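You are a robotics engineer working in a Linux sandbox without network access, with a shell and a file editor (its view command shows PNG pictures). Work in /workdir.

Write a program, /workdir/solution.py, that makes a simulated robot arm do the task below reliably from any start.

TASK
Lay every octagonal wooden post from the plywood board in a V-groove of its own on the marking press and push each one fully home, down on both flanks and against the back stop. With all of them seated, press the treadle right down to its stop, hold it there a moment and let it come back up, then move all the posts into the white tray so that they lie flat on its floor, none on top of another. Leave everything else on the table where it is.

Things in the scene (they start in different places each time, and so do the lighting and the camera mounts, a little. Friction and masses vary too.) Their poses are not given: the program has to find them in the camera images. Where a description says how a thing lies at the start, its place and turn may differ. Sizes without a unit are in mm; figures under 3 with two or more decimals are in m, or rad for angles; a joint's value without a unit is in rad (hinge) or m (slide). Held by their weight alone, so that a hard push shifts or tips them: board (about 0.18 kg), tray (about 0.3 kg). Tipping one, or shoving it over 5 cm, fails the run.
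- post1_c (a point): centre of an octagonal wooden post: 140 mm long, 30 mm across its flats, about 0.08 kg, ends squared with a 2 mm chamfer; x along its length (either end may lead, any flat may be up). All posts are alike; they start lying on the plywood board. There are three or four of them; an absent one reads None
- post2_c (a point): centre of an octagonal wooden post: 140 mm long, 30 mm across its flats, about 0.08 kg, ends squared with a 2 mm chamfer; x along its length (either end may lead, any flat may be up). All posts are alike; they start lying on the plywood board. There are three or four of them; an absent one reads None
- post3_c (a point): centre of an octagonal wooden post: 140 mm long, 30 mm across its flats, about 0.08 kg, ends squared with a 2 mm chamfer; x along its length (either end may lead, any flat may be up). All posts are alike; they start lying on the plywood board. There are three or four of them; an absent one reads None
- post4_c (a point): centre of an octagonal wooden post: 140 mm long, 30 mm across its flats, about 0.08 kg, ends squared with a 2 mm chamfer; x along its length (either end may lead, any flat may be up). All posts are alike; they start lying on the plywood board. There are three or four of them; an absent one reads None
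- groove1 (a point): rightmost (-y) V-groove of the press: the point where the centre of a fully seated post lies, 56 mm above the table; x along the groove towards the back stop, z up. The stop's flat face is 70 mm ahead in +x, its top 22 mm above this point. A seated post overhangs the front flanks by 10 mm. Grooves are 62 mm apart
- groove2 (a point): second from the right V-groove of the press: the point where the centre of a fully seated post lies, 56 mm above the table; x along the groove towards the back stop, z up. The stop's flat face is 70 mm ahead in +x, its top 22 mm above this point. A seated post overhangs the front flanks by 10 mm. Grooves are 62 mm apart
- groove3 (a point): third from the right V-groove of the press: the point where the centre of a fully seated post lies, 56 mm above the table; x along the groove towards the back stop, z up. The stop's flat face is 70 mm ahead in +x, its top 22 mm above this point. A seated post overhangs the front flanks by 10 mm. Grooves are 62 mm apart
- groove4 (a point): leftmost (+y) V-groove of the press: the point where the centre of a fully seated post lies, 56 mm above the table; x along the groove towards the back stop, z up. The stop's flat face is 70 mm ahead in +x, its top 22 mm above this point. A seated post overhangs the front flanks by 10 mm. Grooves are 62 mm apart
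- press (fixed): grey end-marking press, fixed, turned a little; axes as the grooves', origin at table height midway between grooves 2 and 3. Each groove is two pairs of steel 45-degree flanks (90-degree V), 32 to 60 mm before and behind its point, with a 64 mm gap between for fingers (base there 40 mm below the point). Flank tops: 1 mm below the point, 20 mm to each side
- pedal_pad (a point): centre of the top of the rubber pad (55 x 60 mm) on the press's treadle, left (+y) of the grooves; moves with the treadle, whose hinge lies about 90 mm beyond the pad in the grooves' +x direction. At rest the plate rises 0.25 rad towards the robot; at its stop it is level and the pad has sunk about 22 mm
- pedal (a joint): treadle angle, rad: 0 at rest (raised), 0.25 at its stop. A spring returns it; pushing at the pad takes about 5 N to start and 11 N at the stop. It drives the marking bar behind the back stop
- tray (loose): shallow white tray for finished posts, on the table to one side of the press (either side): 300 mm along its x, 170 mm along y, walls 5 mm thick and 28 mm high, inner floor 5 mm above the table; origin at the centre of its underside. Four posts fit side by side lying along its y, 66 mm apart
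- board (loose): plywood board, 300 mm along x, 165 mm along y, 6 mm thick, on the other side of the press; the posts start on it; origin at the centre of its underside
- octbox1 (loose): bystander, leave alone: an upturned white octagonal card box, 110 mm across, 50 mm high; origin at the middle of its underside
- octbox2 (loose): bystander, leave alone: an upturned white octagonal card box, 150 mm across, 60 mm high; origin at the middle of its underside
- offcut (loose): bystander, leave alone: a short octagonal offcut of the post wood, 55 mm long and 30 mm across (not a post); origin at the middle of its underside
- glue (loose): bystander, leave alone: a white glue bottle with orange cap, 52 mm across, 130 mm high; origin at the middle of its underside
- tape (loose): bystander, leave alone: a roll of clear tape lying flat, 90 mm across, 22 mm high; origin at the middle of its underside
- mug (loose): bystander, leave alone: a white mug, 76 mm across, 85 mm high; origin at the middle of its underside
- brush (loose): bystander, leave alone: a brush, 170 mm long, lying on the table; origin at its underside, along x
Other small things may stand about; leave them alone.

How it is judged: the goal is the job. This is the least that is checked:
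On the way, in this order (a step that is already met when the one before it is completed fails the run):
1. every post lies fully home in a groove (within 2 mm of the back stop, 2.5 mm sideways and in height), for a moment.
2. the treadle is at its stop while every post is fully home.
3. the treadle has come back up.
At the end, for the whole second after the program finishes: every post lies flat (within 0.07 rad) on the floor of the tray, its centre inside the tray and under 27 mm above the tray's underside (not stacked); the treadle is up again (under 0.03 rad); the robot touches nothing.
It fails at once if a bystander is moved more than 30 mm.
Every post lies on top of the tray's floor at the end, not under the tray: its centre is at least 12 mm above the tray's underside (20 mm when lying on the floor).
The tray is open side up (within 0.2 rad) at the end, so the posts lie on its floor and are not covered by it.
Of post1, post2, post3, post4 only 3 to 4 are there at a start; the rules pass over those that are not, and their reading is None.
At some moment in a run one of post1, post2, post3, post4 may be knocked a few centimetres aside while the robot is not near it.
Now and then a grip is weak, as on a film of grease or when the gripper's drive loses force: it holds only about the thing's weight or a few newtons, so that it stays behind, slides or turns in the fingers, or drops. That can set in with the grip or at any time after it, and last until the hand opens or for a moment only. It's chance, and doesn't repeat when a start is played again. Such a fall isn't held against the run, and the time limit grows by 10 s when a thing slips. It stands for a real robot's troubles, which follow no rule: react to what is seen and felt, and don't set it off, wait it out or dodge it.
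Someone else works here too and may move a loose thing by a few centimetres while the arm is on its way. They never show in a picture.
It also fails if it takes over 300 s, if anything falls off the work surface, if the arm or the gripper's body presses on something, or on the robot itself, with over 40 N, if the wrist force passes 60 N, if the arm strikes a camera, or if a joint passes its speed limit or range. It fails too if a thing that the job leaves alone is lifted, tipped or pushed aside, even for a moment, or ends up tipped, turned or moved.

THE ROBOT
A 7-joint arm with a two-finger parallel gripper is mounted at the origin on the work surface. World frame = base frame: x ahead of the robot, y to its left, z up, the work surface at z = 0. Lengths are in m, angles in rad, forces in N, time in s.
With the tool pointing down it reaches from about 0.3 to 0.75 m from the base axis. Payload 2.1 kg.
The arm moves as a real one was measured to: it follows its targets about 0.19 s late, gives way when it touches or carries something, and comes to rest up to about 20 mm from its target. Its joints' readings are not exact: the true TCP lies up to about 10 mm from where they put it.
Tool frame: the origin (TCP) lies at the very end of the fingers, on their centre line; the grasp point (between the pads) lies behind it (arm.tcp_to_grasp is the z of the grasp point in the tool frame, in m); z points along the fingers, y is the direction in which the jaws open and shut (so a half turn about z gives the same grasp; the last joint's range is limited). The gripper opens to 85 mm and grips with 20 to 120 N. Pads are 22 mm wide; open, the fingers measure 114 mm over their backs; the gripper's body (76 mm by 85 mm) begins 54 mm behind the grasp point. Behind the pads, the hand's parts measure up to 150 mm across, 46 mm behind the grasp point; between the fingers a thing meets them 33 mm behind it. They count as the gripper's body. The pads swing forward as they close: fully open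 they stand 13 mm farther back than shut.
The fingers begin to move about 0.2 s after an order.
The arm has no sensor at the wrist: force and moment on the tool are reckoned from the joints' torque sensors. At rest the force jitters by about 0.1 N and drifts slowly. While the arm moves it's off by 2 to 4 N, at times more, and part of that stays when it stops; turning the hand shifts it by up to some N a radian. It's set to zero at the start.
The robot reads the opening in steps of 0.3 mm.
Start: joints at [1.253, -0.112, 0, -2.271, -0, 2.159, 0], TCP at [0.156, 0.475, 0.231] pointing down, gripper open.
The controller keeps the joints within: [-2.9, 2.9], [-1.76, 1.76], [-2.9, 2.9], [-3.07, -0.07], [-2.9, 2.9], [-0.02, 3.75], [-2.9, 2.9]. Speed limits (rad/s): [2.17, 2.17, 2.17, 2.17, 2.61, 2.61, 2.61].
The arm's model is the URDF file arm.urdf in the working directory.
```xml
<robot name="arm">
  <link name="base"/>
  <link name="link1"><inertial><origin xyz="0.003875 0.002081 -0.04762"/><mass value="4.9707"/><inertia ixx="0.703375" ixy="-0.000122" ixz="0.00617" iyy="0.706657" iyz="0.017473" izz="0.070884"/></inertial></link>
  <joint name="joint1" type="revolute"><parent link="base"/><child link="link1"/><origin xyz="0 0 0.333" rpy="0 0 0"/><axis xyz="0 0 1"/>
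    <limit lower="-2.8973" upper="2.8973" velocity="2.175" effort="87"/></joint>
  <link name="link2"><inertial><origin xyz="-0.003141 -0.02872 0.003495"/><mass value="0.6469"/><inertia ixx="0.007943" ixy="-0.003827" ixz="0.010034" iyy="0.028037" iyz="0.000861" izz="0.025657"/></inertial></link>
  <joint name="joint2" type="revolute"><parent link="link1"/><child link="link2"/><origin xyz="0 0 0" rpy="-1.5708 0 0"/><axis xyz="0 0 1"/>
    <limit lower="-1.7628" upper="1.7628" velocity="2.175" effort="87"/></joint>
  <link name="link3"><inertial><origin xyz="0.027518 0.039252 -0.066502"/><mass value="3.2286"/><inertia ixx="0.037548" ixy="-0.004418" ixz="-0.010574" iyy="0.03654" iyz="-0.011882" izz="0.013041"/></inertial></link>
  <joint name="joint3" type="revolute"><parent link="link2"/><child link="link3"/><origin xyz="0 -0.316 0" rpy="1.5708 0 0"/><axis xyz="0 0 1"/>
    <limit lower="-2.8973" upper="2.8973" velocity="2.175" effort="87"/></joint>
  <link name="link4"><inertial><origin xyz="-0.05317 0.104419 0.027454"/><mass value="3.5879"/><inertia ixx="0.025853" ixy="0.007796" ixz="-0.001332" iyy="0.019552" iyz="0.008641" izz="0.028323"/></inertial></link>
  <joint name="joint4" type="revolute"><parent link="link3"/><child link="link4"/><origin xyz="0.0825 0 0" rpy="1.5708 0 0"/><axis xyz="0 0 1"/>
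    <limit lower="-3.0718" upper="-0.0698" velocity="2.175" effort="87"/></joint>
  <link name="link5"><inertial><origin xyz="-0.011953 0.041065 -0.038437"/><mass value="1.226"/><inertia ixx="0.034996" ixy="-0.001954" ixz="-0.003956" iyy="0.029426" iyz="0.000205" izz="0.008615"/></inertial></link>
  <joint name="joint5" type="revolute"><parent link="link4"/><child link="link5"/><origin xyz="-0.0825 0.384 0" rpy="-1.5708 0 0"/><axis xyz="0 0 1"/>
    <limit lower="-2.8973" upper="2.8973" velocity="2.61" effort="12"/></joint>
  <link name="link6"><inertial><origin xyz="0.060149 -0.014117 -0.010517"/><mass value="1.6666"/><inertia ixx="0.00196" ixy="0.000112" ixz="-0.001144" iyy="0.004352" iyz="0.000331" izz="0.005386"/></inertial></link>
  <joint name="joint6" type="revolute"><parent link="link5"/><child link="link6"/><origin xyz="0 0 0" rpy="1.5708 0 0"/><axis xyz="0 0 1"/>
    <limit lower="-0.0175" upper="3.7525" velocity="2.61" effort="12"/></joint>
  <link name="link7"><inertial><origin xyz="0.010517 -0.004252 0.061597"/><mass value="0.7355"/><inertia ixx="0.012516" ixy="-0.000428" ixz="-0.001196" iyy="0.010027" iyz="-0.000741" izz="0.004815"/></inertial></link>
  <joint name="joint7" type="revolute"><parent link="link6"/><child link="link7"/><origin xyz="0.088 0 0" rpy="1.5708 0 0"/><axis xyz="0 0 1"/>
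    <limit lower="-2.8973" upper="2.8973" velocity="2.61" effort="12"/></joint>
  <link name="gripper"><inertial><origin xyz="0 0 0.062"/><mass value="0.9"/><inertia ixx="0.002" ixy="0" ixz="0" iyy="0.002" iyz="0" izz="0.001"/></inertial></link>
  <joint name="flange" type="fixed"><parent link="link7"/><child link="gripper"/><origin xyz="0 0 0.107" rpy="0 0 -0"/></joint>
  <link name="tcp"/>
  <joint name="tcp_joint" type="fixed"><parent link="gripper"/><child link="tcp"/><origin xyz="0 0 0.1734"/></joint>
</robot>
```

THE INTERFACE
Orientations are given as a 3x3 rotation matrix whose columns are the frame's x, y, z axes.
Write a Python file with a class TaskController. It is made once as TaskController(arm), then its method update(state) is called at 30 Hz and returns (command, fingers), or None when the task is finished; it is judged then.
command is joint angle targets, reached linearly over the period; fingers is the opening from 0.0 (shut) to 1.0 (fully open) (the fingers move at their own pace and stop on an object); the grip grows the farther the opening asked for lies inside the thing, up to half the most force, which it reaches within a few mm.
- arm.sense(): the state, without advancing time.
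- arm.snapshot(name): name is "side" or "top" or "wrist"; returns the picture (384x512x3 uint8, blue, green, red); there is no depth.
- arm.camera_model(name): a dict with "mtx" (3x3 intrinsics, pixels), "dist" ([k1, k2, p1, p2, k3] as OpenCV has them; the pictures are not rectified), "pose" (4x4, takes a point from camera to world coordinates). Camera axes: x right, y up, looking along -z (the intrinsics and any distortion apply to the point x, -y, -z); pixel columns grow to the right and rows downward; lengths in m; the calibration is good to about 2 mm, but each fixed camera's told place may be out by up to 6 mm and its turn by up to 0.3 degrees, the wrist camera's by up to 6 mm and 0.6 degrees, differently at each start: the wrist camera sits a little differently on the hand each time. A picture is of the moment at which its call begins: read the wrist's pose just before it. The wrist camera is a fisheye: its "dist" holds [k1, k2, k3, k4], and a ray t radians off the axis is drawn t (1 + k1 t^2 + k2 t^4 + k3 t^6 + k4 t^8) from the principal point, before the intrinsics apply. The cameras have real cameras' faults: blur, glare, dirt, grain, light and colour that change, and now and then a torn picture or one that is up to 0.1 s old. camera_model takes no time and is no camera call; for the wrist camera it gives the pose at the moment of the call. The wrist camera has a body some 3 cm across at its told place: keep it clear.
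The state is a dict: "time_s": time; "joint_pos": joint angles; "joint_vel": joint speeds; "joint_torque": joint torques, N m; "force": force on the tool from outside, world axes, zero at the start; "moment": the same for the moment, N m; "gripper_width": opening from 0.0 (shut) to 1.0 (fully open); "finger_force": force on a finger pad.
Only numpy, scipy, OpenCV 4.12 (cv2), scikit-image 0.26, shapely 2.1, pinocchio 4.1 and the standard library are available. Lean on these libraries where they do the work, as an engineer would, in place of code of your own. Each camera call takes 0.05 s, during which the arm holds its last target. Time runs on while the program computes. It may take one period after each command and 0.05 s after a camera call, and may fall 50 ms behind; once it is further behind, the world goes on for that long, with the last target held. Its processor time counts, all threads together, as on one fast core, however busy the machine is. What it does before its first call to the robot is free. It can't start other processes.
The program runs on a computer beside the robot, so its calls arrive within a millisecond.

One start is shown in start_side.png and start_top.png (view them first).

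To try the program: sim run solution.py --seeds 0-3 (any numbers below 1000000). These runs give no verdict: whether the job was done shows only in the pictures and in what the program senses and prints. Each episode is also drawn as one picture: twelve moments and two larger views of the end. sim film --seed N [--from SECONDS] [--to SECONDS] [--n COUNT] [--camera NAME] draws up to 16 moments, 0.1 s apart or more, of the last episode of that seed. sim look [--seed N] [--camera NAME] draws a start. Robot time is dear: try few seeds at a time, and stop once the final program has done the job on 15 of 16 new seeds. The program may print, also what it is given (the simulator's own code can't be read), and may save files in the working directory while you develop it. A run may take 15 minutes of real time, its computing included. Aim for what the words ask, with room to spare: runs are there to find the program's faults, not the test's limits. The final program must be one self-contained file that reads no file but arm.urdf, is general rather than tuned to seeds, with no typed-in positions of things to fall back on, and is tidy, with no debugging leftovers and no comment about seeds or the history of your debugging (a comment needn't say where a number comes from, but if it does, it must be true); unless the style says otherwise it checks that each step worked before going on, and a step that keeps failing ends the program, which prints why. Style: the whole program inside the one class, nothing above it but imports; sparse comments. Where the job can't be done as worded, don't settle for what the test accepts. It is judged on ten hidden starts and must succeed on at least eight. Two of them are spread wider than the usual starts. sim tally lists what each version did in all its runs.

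View /workdir/start_side.png

View /workdir/start_top.png

```bash
cd /workdir; ls -la; sim --help; nproc; python3 -V; cat arm.urdf | tail -12
```

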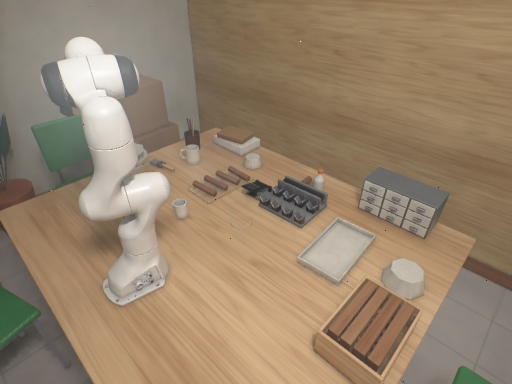

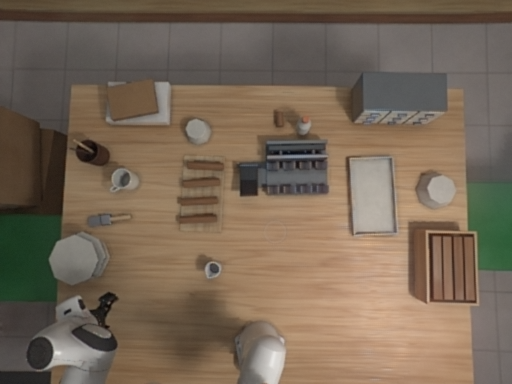

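```text
total 460
drwxr-xr-x  3 agent agent   4096 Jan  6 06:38 .
drwxr-xr-x 23 root  root    4096 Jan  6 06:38 ..
-rw-r--r--  1 agent agent   3563 Jan  1  1970 arm.urdf
drwxr-xr-x  2 agent agent   4096 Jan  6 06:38 pics
-rw-r--r--  1 agent agent 244704 Jan  1  1970 start_side.png
-rw-r--r--  1 agent agent 207046 Jan  1  1970 start_top.png
usage: sim [-h] {run,look,film,tally} ...

positional arguments:
  {run,look,film,tally}

options:
  -h, --help            show this help message and exit
4
Python 3.13.15
    <limit lower="-2.8973" upper="2.8973" velocity="2.61" effort="12"/></joint>
  <link name="link6"><inertial><origin xyz="0.060149 -0.014117 -0.010517"/><mass value="1.6666"/><inertia ixx="0.00196" ixy="0.000112" ixz="-0.001144" iyy="0.004352" iyz="0.000331" izz="0.005386"/></inertial></link>
  <joint name="joint6" type="revolute"><parent link="link5"/><child link="link6"/><origin xyz="0 0 0" rpy="1.5708 0 0"/><axis xyz="0 0 1"/>
    <limit lower="-0.0175" upper="3.7525" velocity="2.61" effort="12"/></joint>
  <link name="link7"><inertial><origin xyz="0.010517 -0.004252 0.061597"/><mass value="0.7355"/><inertia ixx="0.012516" ixy="-0.000428" ixz="-0.001196" iyy="0.010027" iyz="-0.000741" izz="0.004815"/></inertial></link>
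  <joint name="joint7" type="revolute"><parent link="link6"/><child link="link7"/><origin xyz="0.088 0 0" rpy="1.5708 0 0"/><axis xyz="0 0 1"/>
    <limit lower="-2.8973" upper="2.8973" velocity="2.61" effort="12"/></joint>
  <link name="gripper"><inertial><origin xyz="0 0 0.062"/><mass value="0.9"/><inertia ixx="0.002" ixy="0" ixz="0" iyy="0.002" iyz="0" izz="0.001"/></inertial></link>
  <joint name="flange" type="fixed"><parent link="link7"/><child link="gripper"/><origin xyz="0 0 0.107" rpy="0 0 -0"/></joint>
  <link name="tcp"/>
  <joint name="tcp_joint" type="fixed"><parent link="gripper"/><child link="tcp"/><origin xyz="0 0 0.1734"/></joint>
</robot>
```

```bash
cd /workdir; for c in run look film tally; do sim $c --help; done; ls pics; cat > probe.py <<'E'
import numpy as np, cv2, pickle
class TaskController:
    def __init__(s, arm):
        s.arm=arm
        np.set_printoptions(precision=4,suppress=True)
        print([a for a in dir(arm) if not a.startswith('_')], arm.tcp_to_grasp)
        print(arm.sense())
        for n in ('side','top','wrist'):
            print(n, arm.camera_model(n))
            cv2.imwrite(f'p_{n}.png', arm.snapshot(n))
    def update(s,st):
        return None
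E
sim run probe.py --seeds 0; ls . pics
```

```text
usage: sim run [-h] [--seeds SEEDS] [--film] program

positional arguments:
  program

options:
  -h, --help     show this help message and exit
  --seeds SEEDS
  --film
usage: sim look [-h] [--seed SEED] [--camera CAMERA]

options:
  -h, --help       show this help message and exit
  --seed SEED
  --camera CAMERA
usage: sim film [-h] [--seed SEED] [--from START] [--to STOP] [--n N]
                [--camera CAMERA]

options:
  -h, --help       show this help message and exit
  --seed SEED
  --from START
  --to STOP
  --n N
  --camera CAMERA
usage: sim tally [-h] [program]

positional arguments:
  program

options:
  -h, --help  show this help message and exit
seed 0: ran (1.45 s)
  peaks (forces smoothed over 0.04 s; joint_speed as a share of its limit): {'wrist_N': 0.03, 'joint_speed': 0.0}
  printed:
    ['Unreachable', 'camera_model', 'sense', 'snapshot', 'tcp_to_grasp'] -0.0187
    {'time_s': 0.0, 'joint_pos': array([ 1.253 , -0.1087,  0.    , -2.2701, -0.    ,  2.1591,  0.    ]), 'joint_vel': array([-0.0019, -0.0011, -0.0014, -0.0007,  0.0009,  0.0027,  0.0004]), 'joint_torque': array([ -0.0333, -26.6588,  -0.1   ,  22.5442,   0.574 ,   2.4981,
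            -0.041 ]), 'force': array([0., 0., 0.]), 'moment': array([-0.0033, -0.0021, -0.0049]), 'finger_force': 0.0, 'gripper_width': 1.0012177985948476}
    side {'mtx': array([[314.888,   0.   , 253.708],
           [  0.   , 314.472, 192.716],
           [  0.   ,   0.   ,   1.   ]]), 'dist': array([-0.0497,  0.0598, -0.0006,  0.0012, -0.021 ]), 'pose': array([[ 0.6957,  0.409 , -0.5906, -0.2582],
           [-0.7183,  0.4044, -0.5661, -0.7862],
           [ 0.0073,  0.8181,  0.5751,  0.8584],
           [ 0.    ,  0.    ,  0.    ,  1.    ]])}
    top {'mtx': array([[341.2693,   0.    , 255.5   ],
           [  0.    , 341.2693, 191.5   ],
           [  0.    ,   0.    ,   1.    ]]), 'dist': array([-0.05,  0.06,  0.  ,  0.  ,  0.  ]), 'pose': array([[-0.0074,  0.9973, -0.0726,  0.4659],
           [-1.    , -0.0072,  0.0023, -0.0021],
           [ 0.0018,  0.0726,  0.9974,  1.3053],
           [ 0.    ,  0.    ,  0.    ,  1.    ]])}
    wrist {'mtx': array([[198.384 ,   0.    , 254.6552],
           [  0.    , 198.4864, 191.4264],
           [  0.    ,   0.    ,   1.    ]]), 'dist': array([-0.0232,  0.0014, -0.0012, -0.0002]), 'pose': array([[-0.95  , -0.2992, -0.0896,  0.112 ],
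           [ 0.3123, -0.9099, -0.2731,  0.4107],
           [ 0.0002, -0.2874,  0.9578,  0.3729],
           [ 0.    ,  0.    ,  0.    ,  1.    ]])}
1 run
.:
arm.urdf
p_side.png
p_top.png
p_wrist.png
pics
probe.py
start_side.png
start_top.png

pics:
```

```bash
cd /workdir; for s in 1 2 3 4 5 6; do sim look --seed $s --camera top; done; sim look --seed 1 --camera side; ls pics
```

View /workdir/p_wrist.png

```text
picture: /workdir/pics/look_1.png
picture: /workdir/pics/look_2.png
picture: /workdir/pics/look_3.png
picture: /workdir/pics/look_4.png
picture: /workdir/pics/look_5.png
picture: /workdir/pics/look_6.png
picture: /workdir/pics/look_7.png
look_1.png
look_2.png
look_3.png
look_4.png
look_5.png
look_6.png
look_7.png
```

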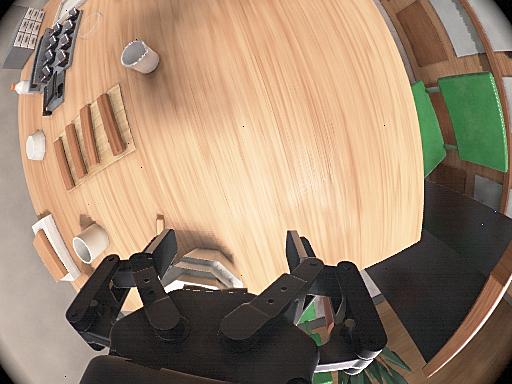

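```bash
cd /workdir; python3 -c "
import cv2,numpy as np
im=[cv2.imread(f'pics/look_{i}.png') for i in range(1,7)]
print(im[0].shape)
im=[cv2.resize(i,(768,576),interpolation=cv2.INTER_CUBIC) for i in im]
cv2.imwrite('m.png',np.vstack([np.hstack(im[0:2]),np.hstack(im[2:4]),np.hstack(im[4:6])]))"
```

View /workdir/m.png

```text
(384, 512, 3)
```

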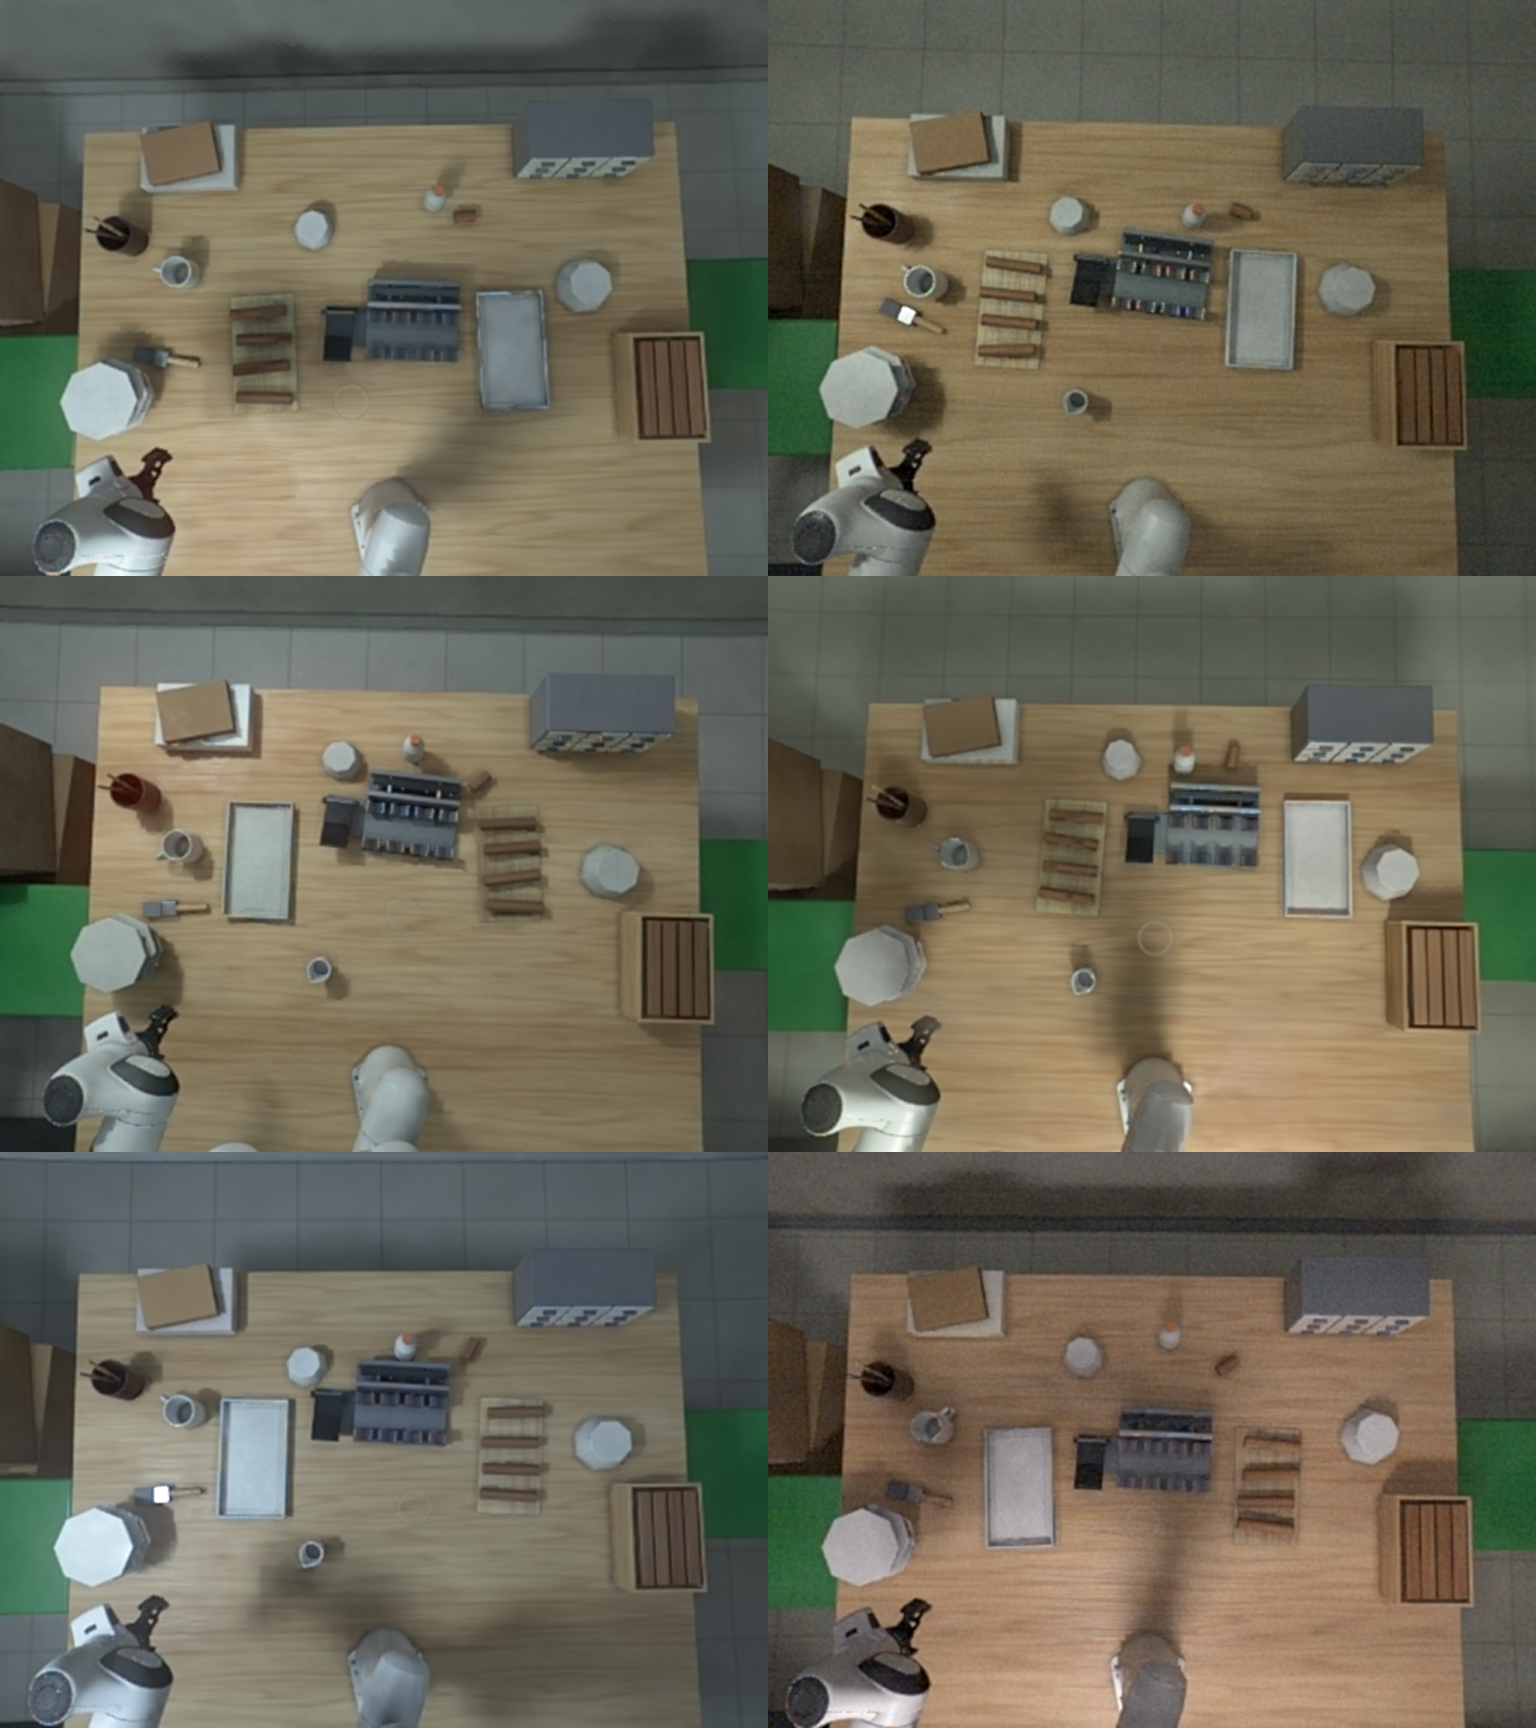

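```bash
cd /workdir; mkdir -p d; cat > base.txt <<'E'
import numpy as np, cv2, pickle, glob
import pinocchio as pin
class TaskController:
    def __init__(s, arm):
        s.arm=arm
        np.set_printoptions(precision=4,suppress=True,linewidth=200)
        s.m=pin.buildModelFromUrdf('arm.urdf'); s.d=s.m.createData(); s.f=s.m.getFrameId('tcp')
        s.st=arm.sense(); s.q=s.st['joint_pos'].copy(); s.g=1.0
        s.log=[]; s.shots=[]
        s.gen=s.job()
    def fk(s,q):
        pin.framesForwardKinematics(s.m,s.d,q); return s.d.oMf[s.f].homogeneous.copy()
    def R(s,yaw):
        c,n=np.cos(yaw),np.sin(yaw); return np.array([[c,n,0],[n,-c,0],[0,0,-1.]])
    def ik(s,p,yaw,q):
        q=q.copy()
        for i in range(20):
            T=s.fk(q); e=np.r_[p-T[:3,3],pin.log3(s.R(yaw)@T[:3,:3].T)]
            if np.abs(e).max()<1e-5: break
            J=pin.computeFrameJacobian(s.m,s.d,q,s.f,pin.LOCAL_WORLD_ALIGNED); J[:,2]=0
            q+=J.T@np.linalg.solve(J@J.T+1e-5*np.eye(6),e)
        return q
    def move(s,p,yaw,T):
        A=s.fk(s.q); p0=A[:3,3]; y0=np.arctan2(A[1,0],A[0,0]); n=int(T*30)
        for i in range(1,n+1):
            u=i/n; u=u**3*(10-15*u+6*u*u)
            s.q=s.ik(p0+(np.array(p)-p0)*u,y0+(yaw-y0)*u,s.q); yield
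    def wait(s,T):
        for i in range(int(T*30)): yield
    def shot(s,n):
        c=s.arm.camera_model(n); st=s.arm.sense(); im=s.arm.snapshot(n)
        s.shots.append(dict(name=n,cam=c,im=im,st=st,T=s.fk(st['joint_pos'])))
    def update(s,st):
        s.st=st
        try: next(s.gen)
        except StopIteration:
            k=len(glob.glob('d/%s*.pk'%s.tag))
            pickle.dump((s.log,s.shots),open('d/%s%d.pk'%(s.tag,k),'wb')); return None
        s.log.append((st,s.q.copy(),s.g))
        return s.q,s.g
E
cp base.txt probe.py; cat >> probe.py <<'E'
    tag='a'
    def job(s):
        for i in range(3): s.shot('top')
        s.shot('side')
        T=s.fk(s.q); print(T, np.linalg.inv(T)@s.arm.camera_model('wrist')['pose'])
        for p,yaw,t in (((.5,.28,.22),np.pi/2,2),((.5,.28,.14),np.pi/2,1),((.52,-.03,.2),0,2),((.52,-.03,.14),0,1),((.5,-.33,.22),-np.pi/2,2),((.5,-.33,.14),-np.pi/2,1)):
            yield from s.move(p,yaw,t); yield from s.wait(1)
            s.shot('wrist'); print(s.fk(s.st['joint_pos'])[:3,3]-p, s.st['joint_pos']-s.q, s.st['force'])
E
sim run probe.py --seeds 0-3; cat > show.py <<'E'
import pickle,sys,cv2,numpy as np
log,sh=pickle.load(open(sys.argv[1],'rb'))
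ims=[x['im'] for x in sh if x['name']=='wrist']
if len(sys.argv)>2: ims=[ims[int(i)] for i in sys.argv[2].split(',')]
ims=[cv2.resize(i,None,fx=1.8,fy=1.8,interpolation=cv2.INTER_CUBIC) for i in ims]
if len(ims)%2: ims.append(ims[0]*0)
cv2.imwrite('m.png',np.vstack([np.hstack(ims[i:i+2]) for i in range(0,len(ims),2)]))
E
python3 show.py d/a0.pk
```

View /workdir/m.png

```text
seed 0: ran (16.8 s)
  peaks (forces smoothed over 0.04 s; joint_speed as a share of its limit): {'wrist_N': 1.15, 'joint_speed': 0.4}
  printed:
    [[ 0.3125  0.9499 -0.0007  0.1562]
     [ 0.9499 -0.3125 -0.0021  0.475 ]
     [-0.0022 -0.     -1.      0.2302]
     [ 0.      0.      0.      1.    ]] [[-0.0002 -0.9572 -0.2896 -0.0752]
     [-1.      0.0001  0.0002 -0.0219]
     [-0.0002  0.2896 -0.9572 -0.1425]
     [ 0.      0.      0.      1.    ]]
    [-0.0031 -0.0014 -0.0048] [ 0.0085 -0.0071 -0.0079 -0.0232  0.      0.0197  0.0157] [-2.2737  0.0444 -1.3683]
    [-0.0027 -0.0013 -0.0037] [ 0.0085  0.0135 -0.0079  0.015   0.     -0.027   0.0155] [-3.1381 -0.3008 -0.5693]
    [ 0.0046 -0.0015 -0.0087] [ 0.0062  0.0197 -0.0084 -0.0025  0.      0.0304 -0.0226] [ 4.7018 -2.553  -0.8696]
    [-0.0027 -0.0012 -0.0019] [ 0.0062  0.0094 -0.0084  0.0123  0.     -0.0248 -0.0225] [ 3.2728 -4.7432 -0.1868]
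    [-0.0021 -0.0008 -0.0046] [ 0.0056 -0.0087 -0.0085 -0.0276  0.      0.0321 -0.0228] [-0.0542 -8.2245 -0.2661]
    [-0.0027 -0.0006 -0.0038] [ 0.0056  0.0147 -0.0085  0.0165  0.     -0.0243 -0.0225] [-1.0122 -9.4771 -0.5156]
seed 1: ran (16.8 s)
  peaks (forces smoothed over 0.04 s; joint_speed as a share of its limit): {'wrist_N': 1.15, 'joint_speed': 0.4}
  printed:
    [[ 0.3125  0.9499 -0.0007  0.1562]
     [ 0.9499 -0.3125 -0.0021  0.475 ]
     [-0.0022 -0.     -1.      0.2302]
     [ 0.      0.      0.      1.    ]] [[-0.0002 -0.9572 -0.2896 -0.0752]
     [-1.      0.0001  0.0002 -0.0219]
     [-0.0002  0.2896 -0.9572 -0.1425]
     [ 0.      0.      0.      1.    ]]
    [-0.0031 -0.0014 -0.0048] [ 0.0085 -0.0071 -0.0079 -0.0232  0.      0.0197  0.0157] [-0.4158  2.4999 -0.7565]
    [-0.0027 -0.0014 -0.0037] [ 0.0085  0.0135 -0.0079  0.015   0.     -0.027   0.0155] [-0.2291  1.5622 -0.0716]
    [ 0.0046 -0.0015 -0.0087] [ 0.0062  0.0197 -0.0084 -0.0025  0.      0.0304 -0.0226] [-3.2516  0.9757  0.9663]
    [-0.0027 -0.0011 -0.0019] [ 0.0062  0.0094 -0.0084  0.0123  0.     -0.0248 -0.0225] [-3.0905  0.33    1.4328]
    [-0.0021 -0.0008 -0.0046] [ 0.0056 -0.0087 -0.0085 -0.0276  0.      0.0321 -0.0228] [-5.0803  6.3403  1.458 ]
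    [-0.0027 -0.0006 -0.0038] [ 0.0056  0.0147 -0.0085  0.0165  0.     -0.0243 -0.0225] [-3.6462  5.475   0.8301]
seed 2: ran (16.8 s)
  peaks (forces smoothed over 0.04 s; joint_speed as a share of its limit): {'wrist_N': 1.15, 'joint_speed': 0.4}; upsets: ['tray was moved 19 mm at 14.1 s']
  printed:
    [[ 0.3125  0.9499 -0.0007  0.1562]
     [ 0.9499 -0.3125 -0.0021  0.475 ]
     [-0.0022 -0.     -1.      0.2302]
     [ 0.      0.      0.      1.    ]] [[-0.0002 -0.9572 -0.2896 -0.0752]
     [-1.      0.0001  0.0002 -0.0219]
     [-0.0002  0.2896 -0.9572 -0.1425]
     [ 0.      0.      0.      1.    ]]
    [-0.0031 -0.0014 -0.0048] [ 0.0085 -0.0071 -0.0079 -0.0232  0.      0.0197  0.0157] [-0.3586 -0.2884 -0.5153]
    [-0.0027 -0.0014 -0.0037] [ 0.0085  0.0135 -0.0079  0.015   0.     -0.027   0.0155] [2.3738 0.3206 1.9547]
    [ 0.0046 -0.0015 -0.0087] [ 0.0062  0.0197 -0.0084 -0.0025  0.      0.0304 -0.0226] [-1.3811  0.0869 -0.6366]
    [-0.0027 -0.0011 -0.0019] [ 0.0062  0.0094 -0.0084  0.0123  0.     -0.0248 -0.0225] [-1.7777 -1.8659  1.1609]
    [-0.0021 -0.0008 -0.0046] [ 0.0056 -0.0087 -0.0085 -0.0276  0.      0.0321 -0.0228] [-3.2159 -0.2232  0.0329]
    [-0.0027 -0.0006 -0.0038] [ 0.0056  0.0147 -0.0085  0.0165  0.     -0.0243 -0.0225] [-1.9913  0.8303  0.8009]
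seed 3: ran (16.8 s)
  peaks (forces smoothed over 0.04 s; joint_speed as a share of its limit): {'wrist_N': 1.16, 'joint_speed': 0.4}; upsets: ['tray was moved 25 mm at 1.5 s']
  printed:
    [[ 0.3125  0.9499 -0.0007  0.1562]
     [ 0.9499 -0.3125 -0.0021  0.475 ]
     [-0.0022 -0.     -1.      0.2302]
     [ 0.      0.      0.      1.    ]] [[-0.0002 -0.9572 -0.2896 -0.0752]
     [-1.      0.0001  0.0002 -0.0219]
     [-0.0002  0.2896 -0.9572 -0.1425]
     [ 0.      0.      0.      1.    ]]
    [-0.0031 -0.0014 -0.0048] [ 0.0085 -0.0071 -0.0079 -0.0232  0.      0.0197  0.0157] [-1.3529 -1.0242 -1.8258]
    [-0.0027 -0.0013 -0.0037] [ 0.0085  0.0135 -0.0079  0.015   0.     -0.027   0.0155] [-2.132  -0.8275 -0.0988]
    [ 0.0046 -0.0015 -0.0087] [ 0.0062  0.0197 -0.0084 -0.0025  0.      0.0304 -0.0226] [-0.081  -1.2369 -1.7615]
    [-0.0027 -0.0011 -0.0019] [ 0.0062  0.0094 -0.0084  0.0123  0.     -0.0248 -0.0225] [-0.009  -1.6783 -0.2182]
    [-0.0021 -0.0008 -0.0045] [ 0.0056 -0.0087 -0.0085 -0.0275  0.      0.0321 -0.0228] [-1.9861 -0.8991 -2.4511]
    [-0.0027 -0.0006 -0.0038] [ 0.0056  0.0147 -0.0085  0.0165  0.     -0.0243 -0.0225] [-3.1492 -1.6698 -0.9471]
seed 0 drawn, picture: /workdir/pics/film_5_0.png
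seed 1 drawn, picture: /workdir/pics/film_5_1.png
seed 2 drawn, picture: /workdir/pics/film_5_2.png
seed 3 drawn, picture: /workdir/pics/film_5_3.png
4 run
```

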